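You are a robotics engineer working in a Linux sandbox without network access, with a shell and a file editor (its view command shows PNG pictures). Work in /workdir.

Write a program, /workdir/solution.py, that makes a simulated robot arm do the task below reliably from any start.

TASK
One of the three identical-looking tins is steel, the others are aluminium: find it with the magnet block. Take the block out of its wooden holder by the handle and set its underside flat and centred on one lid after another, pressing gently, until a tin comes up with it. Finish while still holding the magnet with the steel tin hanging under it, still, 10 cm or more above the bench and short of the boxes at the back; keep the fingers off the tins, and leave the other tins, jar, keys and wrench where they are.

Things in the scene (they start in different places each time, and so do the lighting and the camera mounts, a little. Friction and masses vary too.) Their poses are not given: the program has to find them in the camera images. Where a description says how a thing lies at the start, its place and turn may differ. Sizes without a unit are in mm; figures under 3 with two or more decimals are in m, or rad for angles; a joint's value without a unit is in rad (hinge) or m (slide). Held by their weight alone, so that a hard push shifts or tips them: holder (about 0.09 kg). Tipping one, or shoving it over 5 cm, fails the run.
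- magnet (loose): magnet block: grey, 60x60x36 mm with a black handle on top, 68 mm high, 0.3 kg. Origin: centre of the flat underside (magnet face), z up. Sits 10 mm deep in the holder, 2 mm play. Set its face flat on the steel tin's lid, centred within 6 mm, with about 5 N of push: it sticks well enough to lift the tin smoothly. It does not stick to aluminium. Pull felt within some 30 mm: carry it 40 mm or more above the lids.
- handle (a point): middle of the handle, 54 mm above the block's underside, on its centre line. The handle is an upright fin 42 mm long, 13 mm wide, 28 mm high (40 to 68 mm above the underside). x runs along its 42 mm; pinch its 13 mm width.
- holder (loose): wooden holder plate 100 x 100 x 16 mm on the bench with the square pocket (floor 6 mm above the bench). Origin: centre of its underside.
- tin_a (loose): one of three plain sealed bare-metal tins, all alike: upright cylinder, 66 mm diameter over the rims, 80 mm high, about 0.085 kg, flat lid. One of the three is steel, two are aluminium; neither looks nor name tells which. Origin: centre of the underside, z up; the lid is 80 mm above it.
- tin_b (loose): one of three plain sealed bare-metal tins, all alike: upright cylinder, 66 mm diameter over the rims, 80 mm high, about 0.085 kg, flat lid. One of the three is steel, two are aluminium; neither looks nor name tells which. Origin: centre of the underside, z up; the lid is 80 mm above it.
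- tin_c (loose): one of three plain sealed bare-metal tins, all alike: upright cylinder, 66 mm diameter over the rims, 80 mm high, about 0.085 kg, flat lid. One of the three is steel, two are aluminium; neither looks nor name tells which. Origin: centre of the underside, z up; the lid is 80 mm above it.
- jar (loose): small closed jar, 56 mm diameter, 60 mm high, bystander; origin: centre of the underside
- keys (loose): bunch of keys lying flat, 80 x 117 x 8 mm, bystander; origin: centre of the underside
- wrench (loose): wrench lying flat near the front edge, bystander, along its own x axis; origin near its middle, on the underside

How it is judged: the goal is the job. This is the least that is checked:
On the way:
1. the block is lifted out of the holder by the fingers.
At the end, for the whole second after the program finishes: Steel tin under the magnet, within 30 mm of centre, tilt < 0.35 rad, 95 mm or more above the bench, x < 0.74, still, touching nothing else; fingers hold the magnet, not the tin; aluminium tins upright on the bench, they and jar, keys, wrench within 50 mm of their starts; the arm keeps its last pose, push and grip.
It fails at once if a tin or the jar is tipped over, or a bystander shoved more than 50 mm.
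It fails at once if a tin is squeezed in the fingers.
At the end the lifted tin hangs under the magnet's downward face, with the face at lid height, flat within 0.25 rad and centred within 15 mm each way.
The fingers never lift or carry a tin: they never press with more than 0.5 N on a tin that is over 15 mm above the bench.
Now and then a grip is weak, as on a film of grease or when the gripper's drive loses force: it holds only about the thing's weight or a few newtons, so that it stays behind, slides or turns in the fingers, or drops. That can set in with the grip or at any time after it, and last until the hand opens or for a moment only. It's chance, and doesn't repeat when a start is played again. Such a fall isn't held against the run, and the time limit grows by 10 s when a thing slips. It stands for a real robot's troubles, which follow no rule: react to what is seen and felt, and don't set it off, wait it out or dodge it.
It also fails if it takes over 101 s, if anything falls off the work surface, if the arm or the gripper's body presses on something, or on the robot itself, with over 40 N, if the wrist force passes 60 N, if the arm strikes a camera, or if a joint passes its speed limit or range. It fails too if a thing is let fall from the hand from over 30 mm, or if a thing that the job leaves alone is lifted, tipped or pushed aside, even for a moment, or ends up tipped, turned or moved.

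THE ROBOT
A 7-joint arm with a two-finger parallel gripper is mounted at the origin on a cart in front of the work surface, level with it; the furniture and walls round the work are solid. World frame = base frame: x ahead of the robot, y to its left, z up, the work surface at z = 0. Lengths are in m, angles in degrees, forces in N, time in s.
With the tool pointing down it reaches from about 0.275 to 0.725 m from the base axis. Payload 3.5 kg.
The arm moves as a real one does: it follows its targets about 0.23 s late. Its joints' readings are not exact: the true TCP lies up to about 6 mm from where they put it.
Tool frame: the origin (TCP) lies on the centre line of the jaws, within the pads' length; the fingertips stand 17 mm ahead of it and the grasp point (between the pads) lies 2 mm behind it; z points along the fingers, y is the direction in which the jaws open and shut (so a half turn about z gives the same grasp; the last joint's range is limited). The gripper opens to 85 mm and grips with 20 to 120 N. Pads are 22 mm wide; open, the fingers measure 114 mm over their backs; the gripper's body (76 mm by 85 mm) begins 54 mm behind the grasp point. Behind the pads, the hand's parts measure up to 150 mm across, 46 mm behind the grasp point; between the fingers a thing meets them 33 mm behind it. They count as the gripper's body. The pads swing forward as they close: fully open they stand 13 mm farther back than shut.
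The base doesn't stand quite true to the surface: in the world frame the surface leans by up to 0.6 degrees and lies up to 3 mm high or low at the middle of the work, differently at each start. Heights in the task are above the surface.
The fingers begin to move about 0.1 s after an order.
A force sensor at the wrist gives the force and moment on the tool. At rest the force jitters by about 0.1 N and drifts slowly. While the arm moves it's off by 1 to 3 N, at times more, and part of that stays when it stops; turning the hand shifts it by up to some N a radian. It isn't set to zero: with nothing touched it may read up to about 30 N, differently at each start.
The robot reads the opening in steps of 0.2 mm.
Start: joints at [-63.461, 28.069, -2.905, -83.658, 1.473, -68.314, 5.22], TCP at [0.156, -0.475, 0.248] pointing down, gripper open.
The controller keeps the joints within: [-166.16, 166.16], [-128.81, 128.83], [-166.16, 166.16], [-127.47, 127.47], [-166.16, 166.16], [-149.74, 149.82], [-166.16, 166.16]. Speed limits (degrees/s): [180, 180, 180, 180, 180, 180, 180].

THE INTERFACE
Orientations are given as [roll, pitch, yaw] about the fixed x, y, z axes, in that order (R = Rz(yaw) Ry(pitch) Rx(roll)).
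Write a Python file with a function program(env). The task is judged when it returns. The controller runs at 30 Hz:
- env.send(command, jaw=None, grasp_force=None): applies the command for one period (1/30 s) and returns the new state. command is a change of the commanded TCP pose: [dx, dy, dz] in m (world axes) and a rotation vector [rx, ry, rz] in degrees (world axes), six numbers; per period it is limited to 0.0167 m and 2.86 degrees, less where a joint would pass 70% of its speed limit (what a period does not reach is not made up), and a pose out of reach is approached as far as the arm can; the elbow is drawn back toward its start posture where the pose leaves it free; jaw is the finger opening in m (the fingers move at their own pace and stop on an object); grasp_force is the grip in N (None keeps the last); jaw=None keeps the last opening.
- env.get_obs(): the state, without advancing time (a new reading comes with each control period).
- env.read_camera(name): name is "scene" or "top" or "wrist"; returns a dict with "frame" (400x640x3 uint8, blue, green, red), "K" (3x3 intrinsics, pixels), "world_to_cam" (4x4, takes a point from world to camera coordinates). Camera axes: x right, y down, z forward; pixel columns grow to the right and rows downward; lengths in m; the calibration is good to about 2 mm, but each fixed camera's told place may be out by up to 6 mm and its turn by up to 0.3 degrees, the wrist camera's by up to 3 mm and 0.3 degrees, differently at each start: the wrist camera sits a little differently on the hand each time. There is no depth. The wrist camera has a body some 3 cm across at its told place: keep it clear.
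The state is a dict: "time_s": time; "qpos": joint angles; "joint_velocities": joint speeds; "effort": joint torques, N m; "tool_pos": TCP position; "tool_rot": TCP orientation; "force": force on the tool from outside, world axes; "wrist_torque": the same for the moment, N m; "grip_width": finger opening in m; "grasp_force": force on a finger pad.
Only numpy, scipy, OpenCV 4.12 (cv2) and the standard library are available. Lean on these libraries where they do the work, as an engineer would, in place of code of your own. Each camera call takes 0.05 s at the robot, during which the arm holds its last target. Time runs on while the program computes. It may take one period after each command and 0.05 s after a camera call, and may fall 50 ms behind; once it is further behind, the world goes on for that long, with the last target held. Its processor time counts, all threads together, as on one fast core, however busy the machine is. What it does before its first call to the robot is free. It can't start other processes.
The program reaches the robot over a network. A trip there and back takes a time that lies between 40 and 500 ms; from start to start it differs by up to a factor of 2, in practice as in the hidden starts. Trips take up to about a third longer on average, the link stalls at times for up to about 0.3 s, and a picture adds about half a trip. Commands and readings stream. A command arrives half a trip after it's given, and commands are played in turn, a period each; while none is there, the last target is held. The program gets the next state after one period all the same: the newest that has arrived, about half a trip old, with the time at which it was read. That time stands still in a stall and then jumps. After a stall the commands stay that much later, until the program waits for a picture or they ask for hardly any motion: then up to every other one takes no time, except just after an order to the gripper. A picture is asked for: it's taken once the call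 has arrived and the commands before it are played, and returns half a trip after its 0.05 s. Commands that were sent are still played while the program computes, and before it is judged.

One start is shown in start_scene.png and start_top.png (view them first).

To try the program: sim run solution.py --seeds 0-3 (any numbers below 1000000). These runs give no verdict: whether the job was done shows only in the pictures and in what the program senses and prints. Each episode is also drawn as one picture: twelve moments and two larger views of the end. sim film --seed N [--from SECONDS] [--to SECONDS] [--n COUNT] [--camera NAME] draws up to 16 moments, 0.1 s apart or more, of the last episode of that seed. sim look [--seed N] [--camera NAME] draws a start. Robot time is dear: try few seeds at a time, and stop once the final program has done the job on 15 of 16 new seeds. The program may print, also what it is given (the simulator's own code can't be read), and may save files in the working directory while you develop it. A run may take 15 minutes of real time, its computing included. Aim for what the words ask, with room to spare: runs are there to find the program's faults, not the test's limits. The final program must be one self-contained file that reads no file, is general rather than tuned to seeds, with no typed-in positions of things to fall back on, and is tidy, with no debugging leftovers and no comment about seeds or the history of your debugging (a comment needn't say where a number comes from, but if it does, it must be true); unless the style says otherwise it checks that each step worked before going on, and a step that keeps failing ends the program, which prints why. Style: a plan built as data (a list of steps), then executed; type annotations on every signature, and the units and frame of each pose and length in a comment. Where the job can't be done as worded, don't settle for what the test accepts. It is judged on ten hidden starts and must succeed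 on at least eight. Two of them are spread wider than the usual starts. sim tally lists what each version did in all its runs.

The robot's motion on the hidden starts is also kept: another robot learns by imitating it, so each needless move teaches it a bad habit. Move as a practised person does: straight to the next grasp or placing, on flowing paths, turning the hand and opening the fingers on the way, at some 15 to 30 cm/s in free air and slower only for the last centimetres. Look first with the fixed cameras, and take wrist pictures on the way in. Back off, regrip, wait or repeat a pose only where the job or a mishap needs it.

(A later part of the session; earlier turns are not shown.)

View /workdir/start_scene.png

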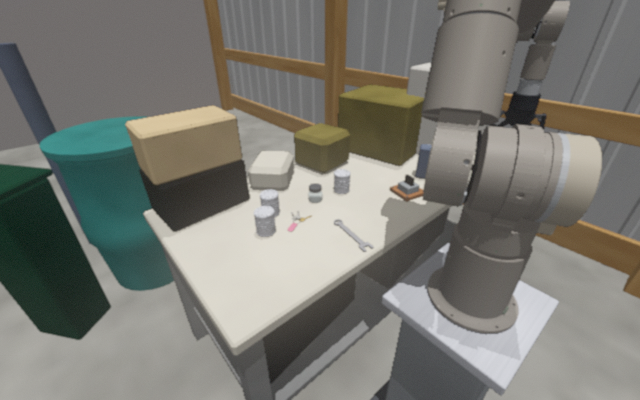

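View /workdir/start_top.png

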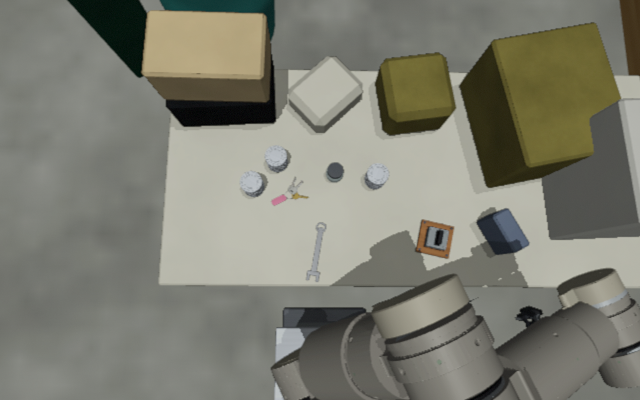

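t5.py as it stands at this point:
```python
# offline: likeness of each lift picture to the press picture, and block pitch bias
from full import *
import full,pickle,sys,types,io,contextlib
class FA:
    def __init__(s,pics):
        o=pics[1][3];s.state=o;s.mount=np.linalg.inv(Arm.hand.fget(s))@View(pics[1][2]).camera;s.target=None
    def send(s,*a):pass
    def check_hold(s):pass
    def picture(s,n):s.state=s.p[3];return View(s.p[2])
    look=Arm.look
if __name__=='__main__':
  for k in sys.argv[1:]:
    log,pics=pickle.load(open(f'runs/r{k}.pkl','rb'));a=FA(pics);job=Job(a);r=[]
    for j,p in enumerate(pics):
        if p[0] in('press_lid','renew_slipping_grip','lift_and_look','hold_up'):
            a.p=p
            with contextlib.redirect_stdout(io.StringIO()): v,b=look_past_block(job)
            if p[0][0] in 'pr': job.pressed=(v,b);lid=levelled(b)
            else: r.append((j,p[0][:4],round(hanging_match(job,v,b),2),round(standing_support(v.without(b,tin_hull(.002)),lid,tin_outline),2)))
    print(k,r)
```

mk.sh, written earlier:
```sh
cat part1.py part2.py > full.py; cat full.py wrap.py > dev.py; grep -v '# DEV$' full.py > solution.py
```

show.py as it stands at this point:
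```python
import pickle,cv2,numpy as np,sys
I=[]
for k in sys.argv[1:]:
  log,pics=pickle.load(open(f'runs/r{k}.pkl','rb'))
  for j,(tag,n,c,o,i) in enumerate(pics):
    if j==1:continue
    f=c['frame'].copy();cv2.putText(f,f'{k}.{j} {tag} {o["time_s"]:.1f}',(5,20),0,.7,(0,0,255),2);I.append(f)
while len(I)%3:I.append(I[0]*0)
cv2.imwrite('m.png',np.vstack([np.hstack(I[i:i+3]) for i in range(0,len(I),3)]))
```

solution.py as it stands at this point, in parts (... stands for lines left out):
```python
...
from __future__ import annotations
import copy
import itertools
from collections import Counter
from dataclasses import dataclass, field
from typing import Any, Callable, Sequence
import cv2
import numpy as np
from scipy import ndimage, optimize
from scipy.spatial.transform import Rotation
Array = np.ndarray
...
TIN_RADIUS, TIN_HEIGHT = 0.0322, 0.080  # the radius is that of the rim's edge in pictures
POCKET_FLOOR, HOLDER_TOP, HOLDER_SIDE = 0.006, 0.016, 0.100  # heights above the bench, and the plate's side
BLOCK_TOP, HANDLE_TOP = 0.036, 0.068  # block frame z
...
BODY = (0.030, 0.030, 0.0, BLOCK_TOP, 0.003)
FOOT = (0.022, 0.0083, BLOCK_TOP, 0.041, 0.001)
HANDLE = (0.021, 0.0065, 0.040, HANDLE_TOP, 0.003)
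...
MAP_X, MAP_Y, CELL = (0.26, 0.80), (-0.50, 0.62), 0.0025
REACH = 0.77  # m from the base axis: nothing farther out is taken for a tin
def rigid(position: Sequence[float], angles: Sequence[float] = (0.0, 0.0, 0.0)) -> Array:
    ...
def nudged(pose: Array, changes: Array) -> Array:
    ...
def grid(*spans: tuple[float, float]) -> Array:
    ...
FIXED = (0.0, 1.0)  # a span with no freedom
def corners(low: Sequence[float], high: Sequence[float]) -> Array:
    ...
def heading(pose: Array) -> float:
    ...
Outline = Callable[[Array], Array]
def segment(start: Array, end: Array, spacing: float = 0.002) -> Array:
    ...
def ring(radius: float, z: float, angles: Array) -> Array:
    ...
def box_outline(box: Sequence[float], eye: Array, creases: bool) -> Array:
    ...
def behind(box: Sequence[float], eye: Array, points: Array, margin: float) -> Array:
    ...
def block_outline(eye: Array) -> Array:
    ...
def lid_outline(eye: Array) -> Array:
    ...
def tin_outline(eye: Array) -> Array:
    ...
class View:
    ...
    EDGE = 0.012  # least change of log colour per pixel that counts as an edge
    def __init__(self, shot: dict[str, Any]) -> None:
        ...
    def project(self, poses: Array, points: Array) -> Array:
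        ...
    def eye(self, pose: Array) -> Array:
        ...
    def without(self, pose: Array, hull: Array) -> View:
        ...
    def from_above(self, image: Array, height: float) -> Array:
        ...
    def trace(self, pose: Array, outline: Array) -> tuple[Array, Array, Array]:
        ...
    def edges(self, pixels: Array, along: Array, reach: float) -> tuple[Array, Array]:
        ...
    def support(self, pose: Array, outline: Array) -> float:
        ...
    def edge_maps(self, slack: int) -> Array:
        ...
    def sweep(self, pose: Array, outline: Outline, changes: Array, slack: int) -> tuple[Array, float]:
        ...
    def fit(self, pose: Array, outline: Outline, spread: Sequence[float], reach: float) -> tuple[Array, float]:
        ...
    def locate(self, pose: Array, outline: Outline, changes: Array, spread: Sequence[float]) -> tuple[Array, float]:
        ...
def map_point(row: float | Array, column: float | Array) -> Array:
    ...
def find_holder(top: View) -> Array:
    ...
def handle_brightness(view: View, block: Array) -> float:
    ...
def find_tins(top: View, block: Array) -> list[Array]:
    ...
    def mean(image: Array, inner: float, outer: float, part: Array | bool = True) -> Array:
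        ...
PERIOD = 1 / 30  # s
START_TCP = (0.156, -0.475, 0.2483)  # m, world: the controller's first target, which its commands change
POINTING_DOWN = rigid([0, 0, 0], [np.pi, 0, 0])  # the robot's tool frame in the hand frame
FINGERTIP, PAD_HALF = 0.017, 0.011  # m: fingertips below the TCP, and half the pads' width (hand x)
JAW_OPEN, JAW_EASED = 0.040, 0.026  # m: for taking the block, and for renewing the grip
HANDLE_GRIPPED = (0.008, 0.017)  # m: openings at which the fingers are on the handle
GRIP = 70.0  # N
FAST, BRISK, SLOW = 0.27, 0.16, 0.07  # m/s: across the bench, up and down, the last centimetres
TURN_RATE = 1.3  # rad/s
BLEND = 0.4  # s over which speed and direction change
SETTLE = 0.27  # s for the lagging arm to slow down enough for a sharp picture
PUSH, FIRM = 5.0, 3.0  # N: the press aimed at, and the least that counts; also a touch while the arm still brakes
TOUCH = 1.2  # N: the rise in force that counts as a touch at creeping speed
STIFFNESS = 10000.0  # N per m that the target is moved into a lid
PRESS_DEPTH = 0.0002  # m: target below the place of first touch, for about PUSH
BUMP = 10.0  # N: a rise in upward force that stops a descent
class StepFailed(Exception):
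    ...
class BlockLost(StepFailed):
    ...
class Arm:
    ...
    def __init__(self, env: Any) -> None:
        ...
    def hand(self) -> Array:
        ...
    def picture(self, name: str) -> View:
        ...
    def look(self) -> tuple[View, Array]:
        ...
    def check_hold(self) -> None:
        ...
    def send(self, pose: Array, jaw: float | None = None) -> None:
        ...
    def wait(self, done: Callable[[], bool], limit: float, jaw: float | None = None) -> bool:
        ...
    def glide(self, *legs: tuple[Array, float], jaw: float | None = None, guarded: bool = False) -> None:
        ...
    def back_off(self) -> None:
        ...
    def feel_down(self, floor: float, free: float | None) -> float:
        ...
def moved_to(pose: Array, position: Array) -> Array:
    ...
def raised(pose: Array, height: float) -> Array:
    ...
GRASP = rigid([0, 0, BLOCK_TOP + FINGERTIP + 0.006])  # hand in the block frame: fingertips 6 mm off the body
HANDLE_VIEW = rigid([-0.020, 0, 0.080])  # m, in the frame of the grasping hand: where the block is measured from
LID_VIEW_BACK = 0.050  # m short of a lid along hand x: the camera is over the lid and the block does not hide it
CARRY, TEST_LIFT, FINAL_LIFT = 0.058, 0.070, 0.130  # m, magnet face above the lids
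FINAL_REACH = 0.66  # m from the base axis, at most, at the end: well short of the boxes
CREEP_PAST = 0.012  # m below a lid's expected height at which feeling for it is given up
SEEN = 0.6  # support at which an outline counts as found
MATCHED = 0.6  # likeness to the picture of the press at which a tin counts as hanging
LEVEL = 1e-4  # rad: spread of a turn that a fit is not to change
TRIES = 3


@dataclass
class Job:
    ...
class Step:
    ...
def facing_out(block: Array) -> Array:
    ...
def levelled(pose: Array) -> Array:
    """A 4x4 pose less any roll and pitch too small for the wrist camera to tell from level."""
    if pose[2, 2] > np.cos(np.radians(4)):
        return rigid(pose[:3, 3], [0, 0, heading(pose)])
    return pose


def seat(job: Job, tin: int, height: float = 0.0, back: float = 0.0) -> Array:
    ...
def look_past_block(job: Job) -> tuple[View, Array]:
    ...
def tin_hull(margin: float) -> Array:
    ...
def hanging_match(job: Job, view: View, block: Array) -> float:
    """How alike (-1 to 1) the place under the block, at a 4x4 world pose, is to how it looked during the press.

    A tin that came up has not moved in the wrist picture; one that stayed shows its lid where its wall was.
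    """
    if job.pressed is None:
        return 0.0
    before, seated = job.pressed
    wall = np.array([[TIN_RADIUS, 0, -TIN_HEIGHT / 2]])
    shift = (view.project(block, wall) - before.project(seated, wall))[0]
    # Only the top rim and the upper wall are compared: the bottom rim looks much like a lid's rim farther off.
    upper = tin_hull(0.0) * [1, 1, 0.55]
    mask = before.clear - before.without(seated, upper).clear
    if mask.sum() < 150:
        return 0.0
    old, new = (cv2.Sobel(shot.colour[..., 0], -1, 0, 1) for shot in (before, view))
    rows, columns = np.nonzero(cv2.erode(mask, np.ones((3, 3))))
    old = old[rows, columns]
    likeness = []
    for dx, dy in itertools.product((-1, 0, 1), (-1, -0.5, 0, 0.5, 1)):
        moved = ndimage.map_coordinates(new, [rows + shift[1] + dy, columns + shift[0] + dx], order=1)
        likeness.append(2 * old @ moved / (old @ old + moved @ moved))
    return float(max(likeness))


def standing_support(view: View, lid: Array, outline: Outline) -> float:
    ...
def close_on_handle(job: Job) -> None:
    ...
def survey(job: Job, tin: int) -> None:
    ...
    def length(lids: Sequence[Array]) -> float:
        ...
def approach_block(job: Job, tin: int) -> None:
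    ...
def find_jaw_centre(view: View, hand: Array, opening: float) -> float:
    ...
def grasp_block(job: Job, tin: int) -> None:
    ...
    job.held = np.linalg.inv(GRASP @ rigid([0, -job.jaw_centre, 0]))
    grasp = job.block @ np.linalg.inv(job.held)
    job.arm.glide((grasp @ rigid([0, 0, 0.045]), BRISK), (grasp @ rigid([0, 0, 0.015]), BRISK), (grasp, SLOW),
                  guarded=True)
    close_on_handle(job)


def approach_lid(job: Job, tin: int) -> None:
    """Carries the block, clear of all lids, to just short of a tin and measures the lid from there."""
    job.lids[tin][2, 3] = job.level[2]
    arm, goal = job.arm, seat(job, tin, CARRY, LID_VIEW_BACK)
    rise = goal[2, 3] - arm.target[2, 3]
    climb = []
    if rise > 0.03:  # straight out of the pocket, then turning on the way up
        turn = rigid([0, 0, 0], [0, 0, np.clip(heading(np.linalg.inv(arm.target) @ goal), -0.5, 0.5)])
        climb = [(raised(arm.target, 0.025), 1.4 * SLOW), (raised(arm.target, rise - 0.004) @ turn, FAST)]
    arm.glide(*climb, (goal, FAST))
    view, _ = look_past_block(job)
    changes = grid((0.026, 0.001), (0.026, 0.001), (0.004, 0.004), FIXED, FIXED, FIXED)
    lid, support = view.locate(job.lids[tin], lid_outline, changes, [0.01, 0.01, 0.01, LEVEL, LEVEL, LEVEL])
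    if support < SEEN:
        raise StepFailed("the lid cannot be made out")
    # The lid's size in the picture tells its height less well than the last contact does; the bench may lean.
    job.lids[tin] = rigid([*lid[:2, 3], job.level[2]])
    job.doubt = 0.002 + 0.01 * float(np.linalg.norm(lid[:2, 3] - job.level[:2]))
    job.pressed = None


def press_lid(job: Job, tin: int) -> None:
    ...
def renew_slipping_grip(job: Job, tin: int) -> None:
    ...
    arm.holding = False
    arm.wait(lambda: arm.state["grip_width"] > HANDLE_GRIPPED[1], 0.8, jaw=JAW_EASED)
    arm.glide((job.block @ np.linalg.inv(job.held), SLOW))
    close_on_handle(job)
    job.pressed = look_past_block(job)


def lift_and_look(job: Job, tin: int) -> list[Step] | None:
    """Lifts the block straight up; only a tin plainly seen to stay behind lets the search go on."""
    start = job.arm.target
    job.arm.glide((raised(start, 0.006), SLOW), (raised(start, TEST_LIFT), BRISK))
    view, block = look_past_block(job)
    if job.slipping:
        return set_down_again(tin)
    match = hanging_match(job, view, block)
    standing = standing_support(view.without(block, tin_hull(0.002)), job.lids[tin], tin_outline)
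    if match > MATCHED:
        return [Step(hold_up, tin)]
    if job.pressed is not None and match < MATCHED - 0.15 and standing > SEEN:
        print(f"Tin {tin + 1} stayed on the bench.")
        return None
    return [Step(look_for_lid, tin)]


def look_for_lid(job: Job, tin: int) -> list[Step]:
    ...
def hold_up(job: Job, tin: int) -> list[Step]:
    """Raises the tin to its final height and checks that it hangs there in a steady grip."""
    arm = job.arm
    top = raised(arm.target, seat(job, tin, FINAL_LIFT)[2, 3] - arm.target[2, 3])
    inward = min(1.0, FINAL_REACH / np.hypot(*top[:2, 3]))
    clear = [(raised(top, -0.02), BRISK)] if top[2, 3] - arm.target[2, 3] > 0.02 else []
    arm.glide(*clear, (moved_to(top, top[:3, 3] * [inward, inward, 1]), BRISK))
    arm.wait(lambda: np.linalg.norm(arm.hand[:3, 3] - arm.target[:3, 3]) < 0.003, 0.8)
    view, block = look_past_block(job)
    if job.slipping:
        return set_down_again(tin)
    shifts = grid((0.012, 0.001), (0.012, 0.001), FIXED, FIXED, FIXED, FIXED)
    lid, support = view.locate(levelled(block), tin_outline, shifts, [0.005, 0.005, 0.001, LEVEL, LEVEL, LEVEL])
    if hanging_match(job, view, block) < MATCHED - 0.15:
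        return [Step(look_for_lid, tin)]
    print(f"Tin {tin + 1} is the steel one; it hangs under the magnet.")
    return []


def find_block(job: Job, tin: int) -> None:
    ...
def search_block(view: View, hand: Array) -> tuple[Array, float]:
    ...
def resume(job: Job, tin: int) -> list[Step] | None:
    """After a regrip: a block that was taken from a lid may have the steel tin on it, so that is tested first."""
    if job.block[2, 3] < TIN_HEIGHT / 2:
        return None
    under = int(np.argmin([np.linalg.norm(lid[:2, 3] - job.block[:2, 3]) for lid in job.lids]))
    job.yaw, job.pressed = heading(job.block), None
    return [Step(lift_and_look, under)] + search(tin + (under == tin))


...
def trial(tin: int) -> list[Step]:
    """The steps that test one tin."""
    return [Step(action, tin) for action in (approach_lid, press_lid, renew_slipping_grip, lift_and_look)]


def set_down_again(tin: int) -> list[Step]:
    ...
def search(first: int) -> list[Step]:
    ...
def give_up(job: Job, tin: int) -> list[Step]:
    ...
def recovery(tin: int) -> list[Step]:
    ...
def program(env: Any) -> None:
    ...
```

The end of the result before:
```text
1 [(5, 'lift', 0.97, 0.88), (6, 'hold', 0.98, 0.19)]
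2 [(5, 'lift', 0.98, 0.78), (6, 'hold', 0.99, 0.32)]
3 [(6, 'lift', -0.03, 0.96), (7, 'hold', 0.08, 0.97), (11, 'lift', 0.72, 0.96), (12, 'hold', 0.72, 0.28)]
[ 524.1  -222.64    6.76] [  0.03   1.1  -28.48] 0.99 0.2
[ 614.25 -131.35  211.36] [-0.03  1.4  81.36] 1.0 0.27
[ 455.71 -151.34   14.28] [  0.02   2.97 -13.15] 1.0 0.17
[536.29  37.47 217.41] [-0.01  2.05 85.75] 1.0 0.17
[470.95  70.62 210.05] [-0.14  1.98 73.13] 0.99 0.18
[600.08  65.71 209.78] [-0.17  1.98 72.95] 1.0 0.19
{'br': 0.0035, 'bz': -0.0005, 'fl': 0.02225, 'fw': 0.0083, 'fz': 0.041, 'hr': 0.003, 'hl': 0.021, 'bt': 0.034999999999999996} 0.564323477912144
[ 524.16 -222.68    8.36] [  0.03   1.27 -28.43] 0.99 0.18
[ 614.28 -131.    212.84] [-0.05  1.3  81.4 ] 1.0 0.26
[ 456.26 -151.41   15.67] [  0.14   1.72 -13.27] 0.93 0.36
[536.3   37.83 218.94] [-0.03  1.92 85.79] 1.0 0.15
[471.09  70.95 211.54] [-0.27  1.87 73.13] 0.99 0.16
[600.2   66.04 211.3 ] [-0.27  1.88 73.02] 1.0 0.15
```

```bash
cd /workdir; python3 - <<'E'
s=open('part2.py').read()
def rep(a,b):
    global s
    assert a in s,a
    s=s.replace(a,b)
rep("(-1, 0, 1), (-1, -0.5, 0, 0.5, 1))","(-1, 0, 1), np.linspace(-2, 2, 9))")
rep("MATCHED = 0.6  # likeness to the picture of the press at which a tin counts as hanging","HANGS, STAYED = 0.55, 0.3  # likeness to the picture of the press above which a tin hangs, and below which it does not")
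rep("match > MATCHED","match > HANGS");rep("match < MATCHED - 0.15","match < STAYED");rep("block) < MATCHED - 0.15","block) < STAYED")
rep("pose[2, 2] > np.cos(np.radians(4))","pose[2, 2] > np.cos(np.radians(5))")
open('part2.py','w').write(s)
E
sh mk.sh; sim run dev.py --seeds 20,24,31,44
```

```text
seed 20: ran (28.8 s, 0.23 s of it while the program computed)
  peaks (forces smoothed over 0.04 s; joint_speed as a share of its limit): {'wrist_N': 9.5, 'joint_speed': 0.34}
  printed:
    block [ 0.431 -0.206  0.006] lids [array([ 0.548, -0.13 ]), array([0.478, 0.12 ]), array([0.442, 0.385])] trip 0.19166666666666668
    block [ 434.5 -204.2   12.2] [-0.   0.3  1.2] 0.98
    pads [-0.0011  0.    ]
    jaw -0.0005499999999999884
    held [ -0.1  -0.7 -59.6] [-0.4  1.7  0.1] 0.95 False
    lid [ 555.6 -130.    87.7] 0.96
    held [ -0.2  -0.6 -59.5] [-0.5  1.8  0.1] 0.96 False
    contact 1.1 z 87.3 doubt 3.4 push 7.1 11.6
    held [ -0.1  -0.6 -59.6] [-0.4  1.5 -0.1] 0.93 False
    match 0.5 standing 0.89
    held [ -0.   -0.6 -59.5] [-0.4  1.5 -0. ] 0.94 False
    lid standing 1.0
    Tin 1 stayed on the bench.
    held [  0.   -0.6 -59.4] [-0.4  1.4  0. ] 0.96 False
    lid [486.9 126.   85.8] 0.97
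    held [ -0.1  -0.5 -59.5] [-0.4  1.5 -0.1] 0.96 False
    contact -2.14 z 85.1 doubt 4.7 push 8.8 23.9
    held [  0.1  -0.6 -59.5] [-0.5  1.5  0. ] 0.94 False
    match 0.95 standing 0.96
    held [  0.1  -0.7 -59.6] [-0.5  1.4 -0.1] 0.96 False
    final match 0.94 support 0.91 off [1.7 0.2 0.3]
    Tin 2 is the steel one; it hangs under the magnet.
    saved 6
seed 24: ran (28.58 s, 0.26 s of it while the program computed)
  peaks (forces smoothed over 0.04 s; joint_speed as a share of its limit): {'wrist_N': 10.28, 'joint_speed': 0.35}
  printed:
    block [ 0.429 -0.201  0.006] lids [array([ 0.412, -0.085]), array([0.475, 0.15 ]), array([0.59 , 0.263])] trip 0.17500000000000002
    block [ 439.9 -212.1    6.6] [ 0.3  0.2 -0. ] 0.99
    pads [0.0017 0.0023]
    jaw 0.0020000000000000183
    held [ -0.6   2.2 -60. ] [-0.   1.1  0.1] 1.0 False
    lid [421.3 -98.9  78.4] 1.0
    held [ -0.6   2.1 -59.7] [-0.1  1.2  0.1] 1.0 False
    contact 1.07 z 81.7 doubt 3.1 push 7.0 11.1
    held [ -0.6   2.1 -59.8] [-0.1  1.1  0.1] 1.0 False
    match 0.02 standing 0.93
    Tin 1 stayed on the bench.
    held [ -0.7   2.1 -59.8] [-0.2  1.3 -0.1] 1.0 False
    lid [488.2 144.3  77. ] 0.97
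    held [ -0.7   2.1 -59.8] [-0.2  1.2  0. ] 1.0 False
    contact 2.42 z 84.1 doubt 4.5 push 6.8 17.8
    held [ -0.7   2.1 -59.7] [-0.1  1.2  0.1] 1.0 False
    match 0.08 standing 0.9
    Tin 2 stayed on the bench.
    held [ -0.7   2.1 -59.8] [-0.1  1.2  0. ] 1.0 False
    lid [604.7 258.8  84.2] 0.95
    held [ -0.7   2.2 -59.9] [-0.1  1.2  0.1] 1.0 False
    contact 1.93 z 86.1 doubt 3.6 push 10.0 23.9
    held [ -0.7   2.1 -59.8] [-0.1  1.1  0.1] 1.0 False
    match 0.98 standing 0.77
    held [ -0.7   2.1 -60.1] [-0.1  1.2  0.1] 1.0 False
    final match 0.98 support 0.98 off [0.6 0.8 0.1]
    Tin 3 is the steel one; it hangs under the magnet.
    saved 7
seed 31: ran (24.08 s, 0.27 s of it while the program computed)
  peaks (forces smoothed over 0.04 s; joint_speed as a share of its limit): {'wrist_N': 8.57, 'joint_speed': 0.35}
  printed:
    block [ 0.566 -0.347  0.006] lids [array([ 0.57, -0.12]), array([0.495, 0.133]), array([0.7  , 0.182])] trip 0.14443333333333333
    block [ 562.5 -358.1    9.5] [-0.1  0.8 -2.6] 0.98
    pads [-0.0032 -0.0022]
    jaw -0.002699999999999994
    held [ -0.   -2.7 -59.4] [-0.3  1.1 -0. ] 1.0 False
    lid [ 572.7 -128.    85.7] 0.84
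    held [ -0.1  -2.8 -59.4] [-0.5  1.2 -0. ] 1.0 False
    contact 1.5 z 85.0 doubt 4.3 push 6.8 11.3
    held [  0.   -2.8 -59.4] [-0.5  1.1 -0.1] 1.0 False
    match 0.13 standing 0.89
    Tin 1 stayed on the bench.
    held [ -0.1  -2.8 -59.3] [-0.5  1.3 -0.1] 1.0 False
    lid [497.9 131.8  80.4] 0.97
    held [ -0.   -2.7 -59.4] [-0.5  1.1 -0.1] 1.0 False
    contact 0.06 z 85.1 doubt 4.7 push 7.5 19.5
    held [ -0.   -2.8 -59.3] [-0.5  1.1 -0.1] 0.99 False
    match 0.97 standing 0.93
    held [ -0.   -2.8 -59.4] [-0.5  1.1 -0.1] 1.0 False
    final match 0.97 support 1.0 off [2.4 0.  0.1]
    Tin 2 is the steel one; it hangs under the magnet.
    saved 5
seed 44: ran (19.47 s, 0.22 s of it while the program computed)
  peaks (forces smoothed over 0.04 s; joint_speed as a share of its limit): {'wrist_N': 6.63, 'joint_speed': 0.33}
  printed:
    block [ 0.581 -0.342  0.006] lids [array([0.658, 0.   ]), array([0.643, 0.23 ]), array([0.53 , 0.208])] trip 0.15833333333333333
    block [ 575.5 -348.5   13.6] [-0.9  1.7 31.8] 1.0
    pads [0.0007 0.0023]
    jaw 0.001500000000000017
    held [ -0.1   1.2 -59.2] [-0.5  2.  -0. ] 1.0 False
    lid [660.   -4.6  85.9] 0.94
    held [ -0.1   1.3 -59.3] [-0.3  1.9  0.1] 1.0 False
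    contact -1.98 z 85.6 doubt 5.5 push 7.2 14.9
    held [ -0.1   1.2 -59.3] [-0.5  2.  -0. ] 1.0 False
    match 0.98 standing 1.0
    held [ -0.1   1.2 -59.4] [-0.5  1.9  0.1] 1.0 False
    final match 0.98 support 0.9 off [ 0.4  0.8 -0.1]
    Tin 1 is the steel one; it hangs under the magnet.
    saved 4
seed 20 drawn, picture: /workdir/pics/film_12_20.png
seed 24 drawn, picture: /workdir/pics/film_12_24.png
seed 31 drawn, picture: /workdir/pics/film_12_31.png
seed 44 drawn, picture: /workdir/pics/film_12_44.png
4 run
```

```bash
cd /workdir; cat > t6.py <<'E'
from t5 import *
ims=[];prof=[]
for k in (4,5,6,7):
    log,pics=pickle.load(open(f'runs/r{k}.pkl','rb'));a=FA(pics);job=Job(a)
    for j,p in enumerate(pics):
        a.p=p
        if p[0] in('approach_lid','press_lid','lift_and_look'):
            with contextlib.redirect_stdout(io.StringIO()): v,b=look_past_block(job)
            if p[0]=='approach_lid': va=v
            if p[0]=='press_lid':
                lid=rigid(b[:3,3]);f0=v.frame
                l,s=va.locate(lid,lid_outline,grid((.005,.001),(.005,.001),(.004,.004),FIXED,FIXED,FIXED),[.01,.01,.01,LEVEL,LEVEL,LEVEL])
                e=va.camera[:3,3];c=e+(l[:3,3]-e)*(lid[2,3]-e[2])/(l[2,3]-e[2])
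                rr=np.arange(.015,.036,.0001);an=np.linspace(0,2*np.pi,200)
                im=np.array([ndimage.map_coordinates(np.log(va.frame.mean(2)+20),va.project(rigid(c),ring(r,0,an)[:,0]).T[::-1],order=1) for r in rr])
                im=im-ndimage.median_filter(im,(41,1));prof.append(np.hstack([np.clip(128+im*900,0,255),np.repeat(np.clip(np.abs(im).mean(1)*4000,0,255)[:,None],30,1),np.zeros((len(rr),4))]))
            if p[0]=='lift_and_look':
                z=lambda f:cv2.resize(f[125:190,280:400],None,fx=4,fy=4,interpolation=cv2.INTER_CUBIC)
                f=z(v.frame);w=v.without(b,tin_hull(.002))
                for q in w.trace(lid,tin_outline(w.eye(lid)))[1]:cv2.circle(f,tuple(np.round((q-[280,125]+.5)*4).astype(int)),1,(0,0,255),-1)
                ims.append(np.hstack([z(f0),f]))
A=np.vstack([np.hstack(ims[i:i+2]) for i in range(0,8,2)])
B=cv2.cvtColor(cv2.resize(np.hstack(prof).astype(np.uint8),(A.shape[1],630)),cv2.COLOR_GRAY2BGR)
cv2.imwrite('m.png',np.vstack([A,B]))
E
python3 t6.py
```

View /workdir/m.png

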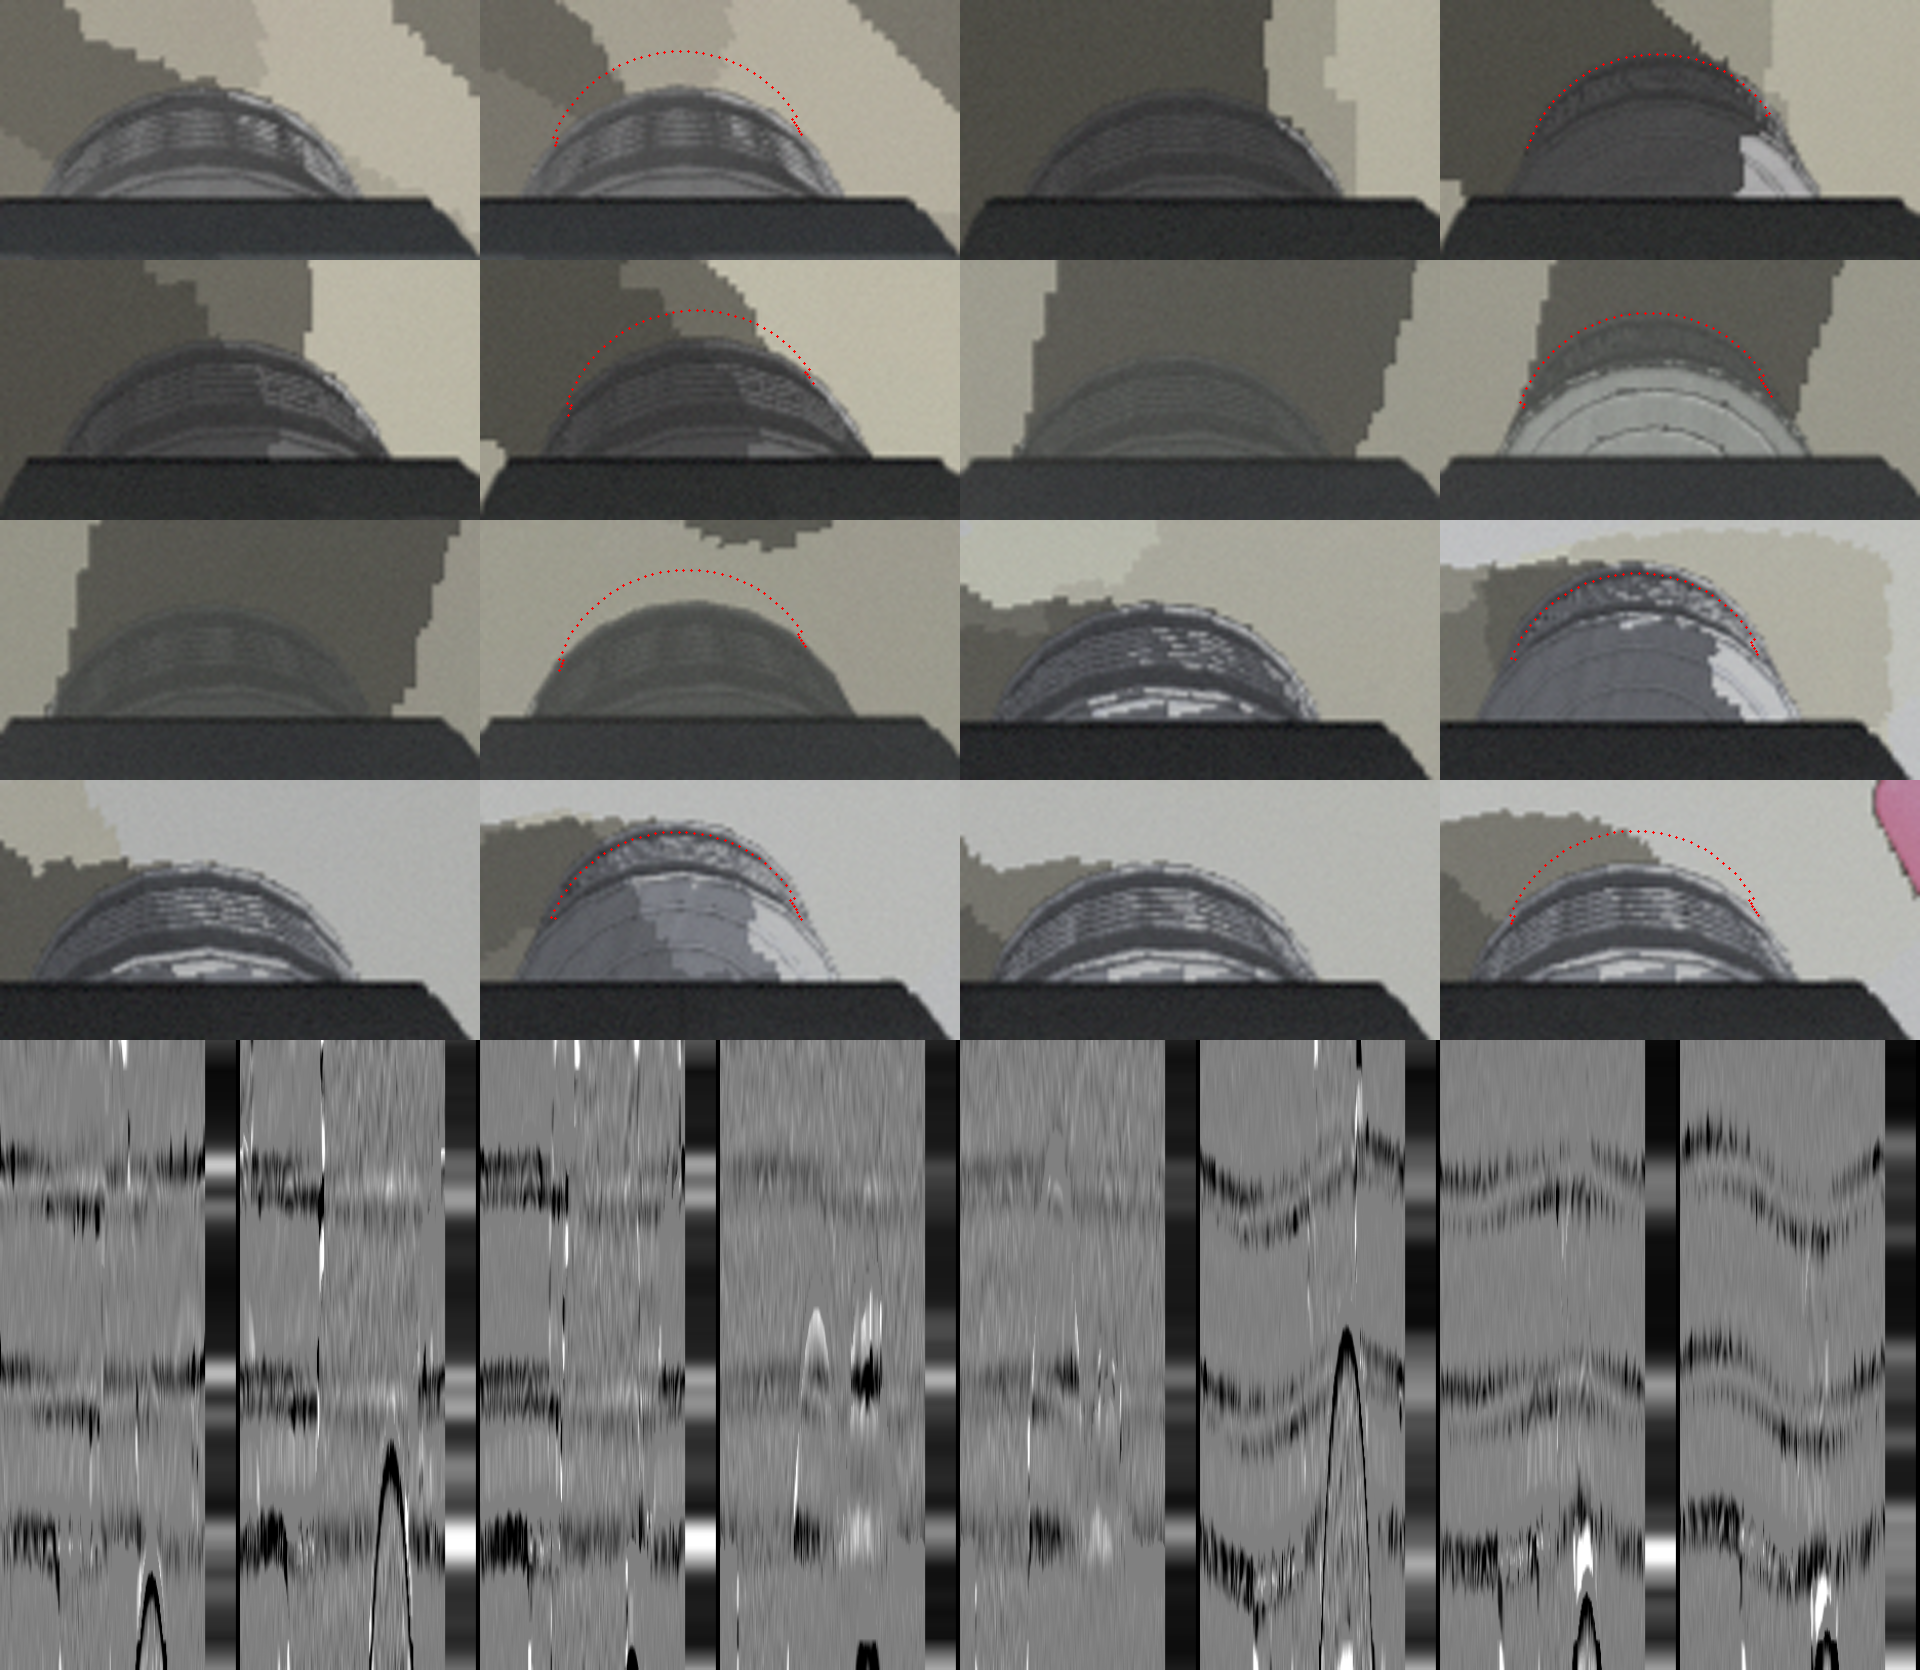

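```bash
cd /workdir; cat > t7.py <<'E'
import pickle,sys,numpy as np,itertools
np.set_printoptions(precision=1,suppress=True,linewidth=250)
for k in sys.argv[1:]:
    log,pics=pickle.load(open(f'runs/r{k}.pkl','rb'))
    for p in pics:
        if p[0]=='press_lid':
            i=p[4];f=np.array([l[2]['force'][2] for l in log]);b=np.median(f[i-35:i-14]);z=np.array([l[2]['tool_pos'][2] for l in log]);c=np.array([l[1][2] for l in log])
            print(k,(f[i-22:i+16]-b), 'cmd',((c[[i-10,i-9,i]]-z[i-10])*1000).round(2).tolist(),'z',round((z[i]-z[i-10])*1000,2))
E
python3 t7.py 4 5 6 7
```

```text
4 [-0.1  0.   0.2  0.2  0.  -0.2 -0.1  0.  -0.1  0.1  0.7  0.6  1.4  1.5  2.1  2.7  2.9  2.9  3.8  5.2  5.9  6.6  7.7  7.8  8.   8.2  8.4  8.4  8.5  8.5  8.3  8.2  7.9  7.5  7.1  5.6  2.7  0.1] cmd [-1.03, -0.2, -0.2] z -0.07
5 [ 0.   0.1  0.  -0.  -0.1 -0.  -0.  -0.   0.   0.6  0.7  1.   1.5  1.7  2.1  2.7  3.   3.4  4.   4.6  5.   5.7  6.8  6.7  6.9  6.9  6.9  7.   6.9  7.   7.   7.   6.8  6.1  4.3  2.9  1.7  0.3] cmd [-1.12, -0.2, -0.2] z -0.18
5 [ 0.1 -0.1 -0.1 -0.  -0.2 -0.  -0.1  0.  -0.2  0.1 -0.2  0.1  1.2  1.1  1.4  2.5  3.1  3.8  4.4  5.   5.8  6.8  7.8  7.8  8.   8.1  7.9  8.3  8.3  8.5  8.6  8.5  8.5  7.9  7.1  4.8  2.3 -0.1] cmd [-0.7, -0.2, -0.2] z -0.1
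6 [ 0.   0.1 -0.  -0.1  0.  -0.1  0.  -0.   0.6  0.7  0.8  1.   1.8  2.1  2.6  2.9  3.3  4.   4.4  5.   5.6  5.9  6.9  7.   7.   7.1  7.   7.   7.   7.   7.1  6.9  6.9  7.2  7.   6.8  6.7  5.9] cmd [-0.85, -0.2, -0.2] z -0.17
6 [-0.1  0.   0.  -0.   0.   0.1 -0.  -0.1 -0.1  0.   0.   0.4  1.6  2.2  2.7  3.4  4.3  5.   6.1  6.9  7.6  8.3  9.2  9.1  9.1  9.2  9.1  9.2  9.1  9.2  9.   9.3  9.   9.   9.   8.7  7.5  5.4] cmd [-0.76, -0.2, -0.2] z -0.1
7 [-0.  -0.1  0.  -0.  -0.   0.  -0.   0.2 -0.   0.1  0.9  1.2  1.7  2.   2.5  2.9  2.9  3.7  4.1  5.7  6.4  7.1  7.2  7.3  7.5  7.5  7.6  7.6  7.7  7.7  7.8  7.8  7.8  7.7  7.4  6.6  4.   2.4] cmd [-0.78, -0.2, -0.2] z -0.14
7 [ 0.2 -0.   0.   0.   1.1  0.6  0.6  0.  -0.1  0.2  0.9  1.1  1.5  1.8  1.8  2.   2.4  3.5  4.   4.5  5.4  6.   6.9  7.   7.2  7.3  7.4  7.4  7.4  7.4  7.4  7.3  7.4  7.3  7.1  7.   6.3  3.4] cmd [-0.72, -0.2, -0.2] z -0.13
7 [-0.1 -0.   0.2  0.2  0.1 -0.2  0.   0.  -0.1  0.1 -0.   0.1  1.4  0.8  2.1  2.2  2.9  3.5  4.3  4.5  5.   5.7 10.2 10.3 10.2 10.3 10.4 10.4 10.4 10.6 10.6 10.6 10.8 10.8 11.  10.9 10.7  9.5] cmd [-0.72, -0.2, -0.2] z -0.11
```

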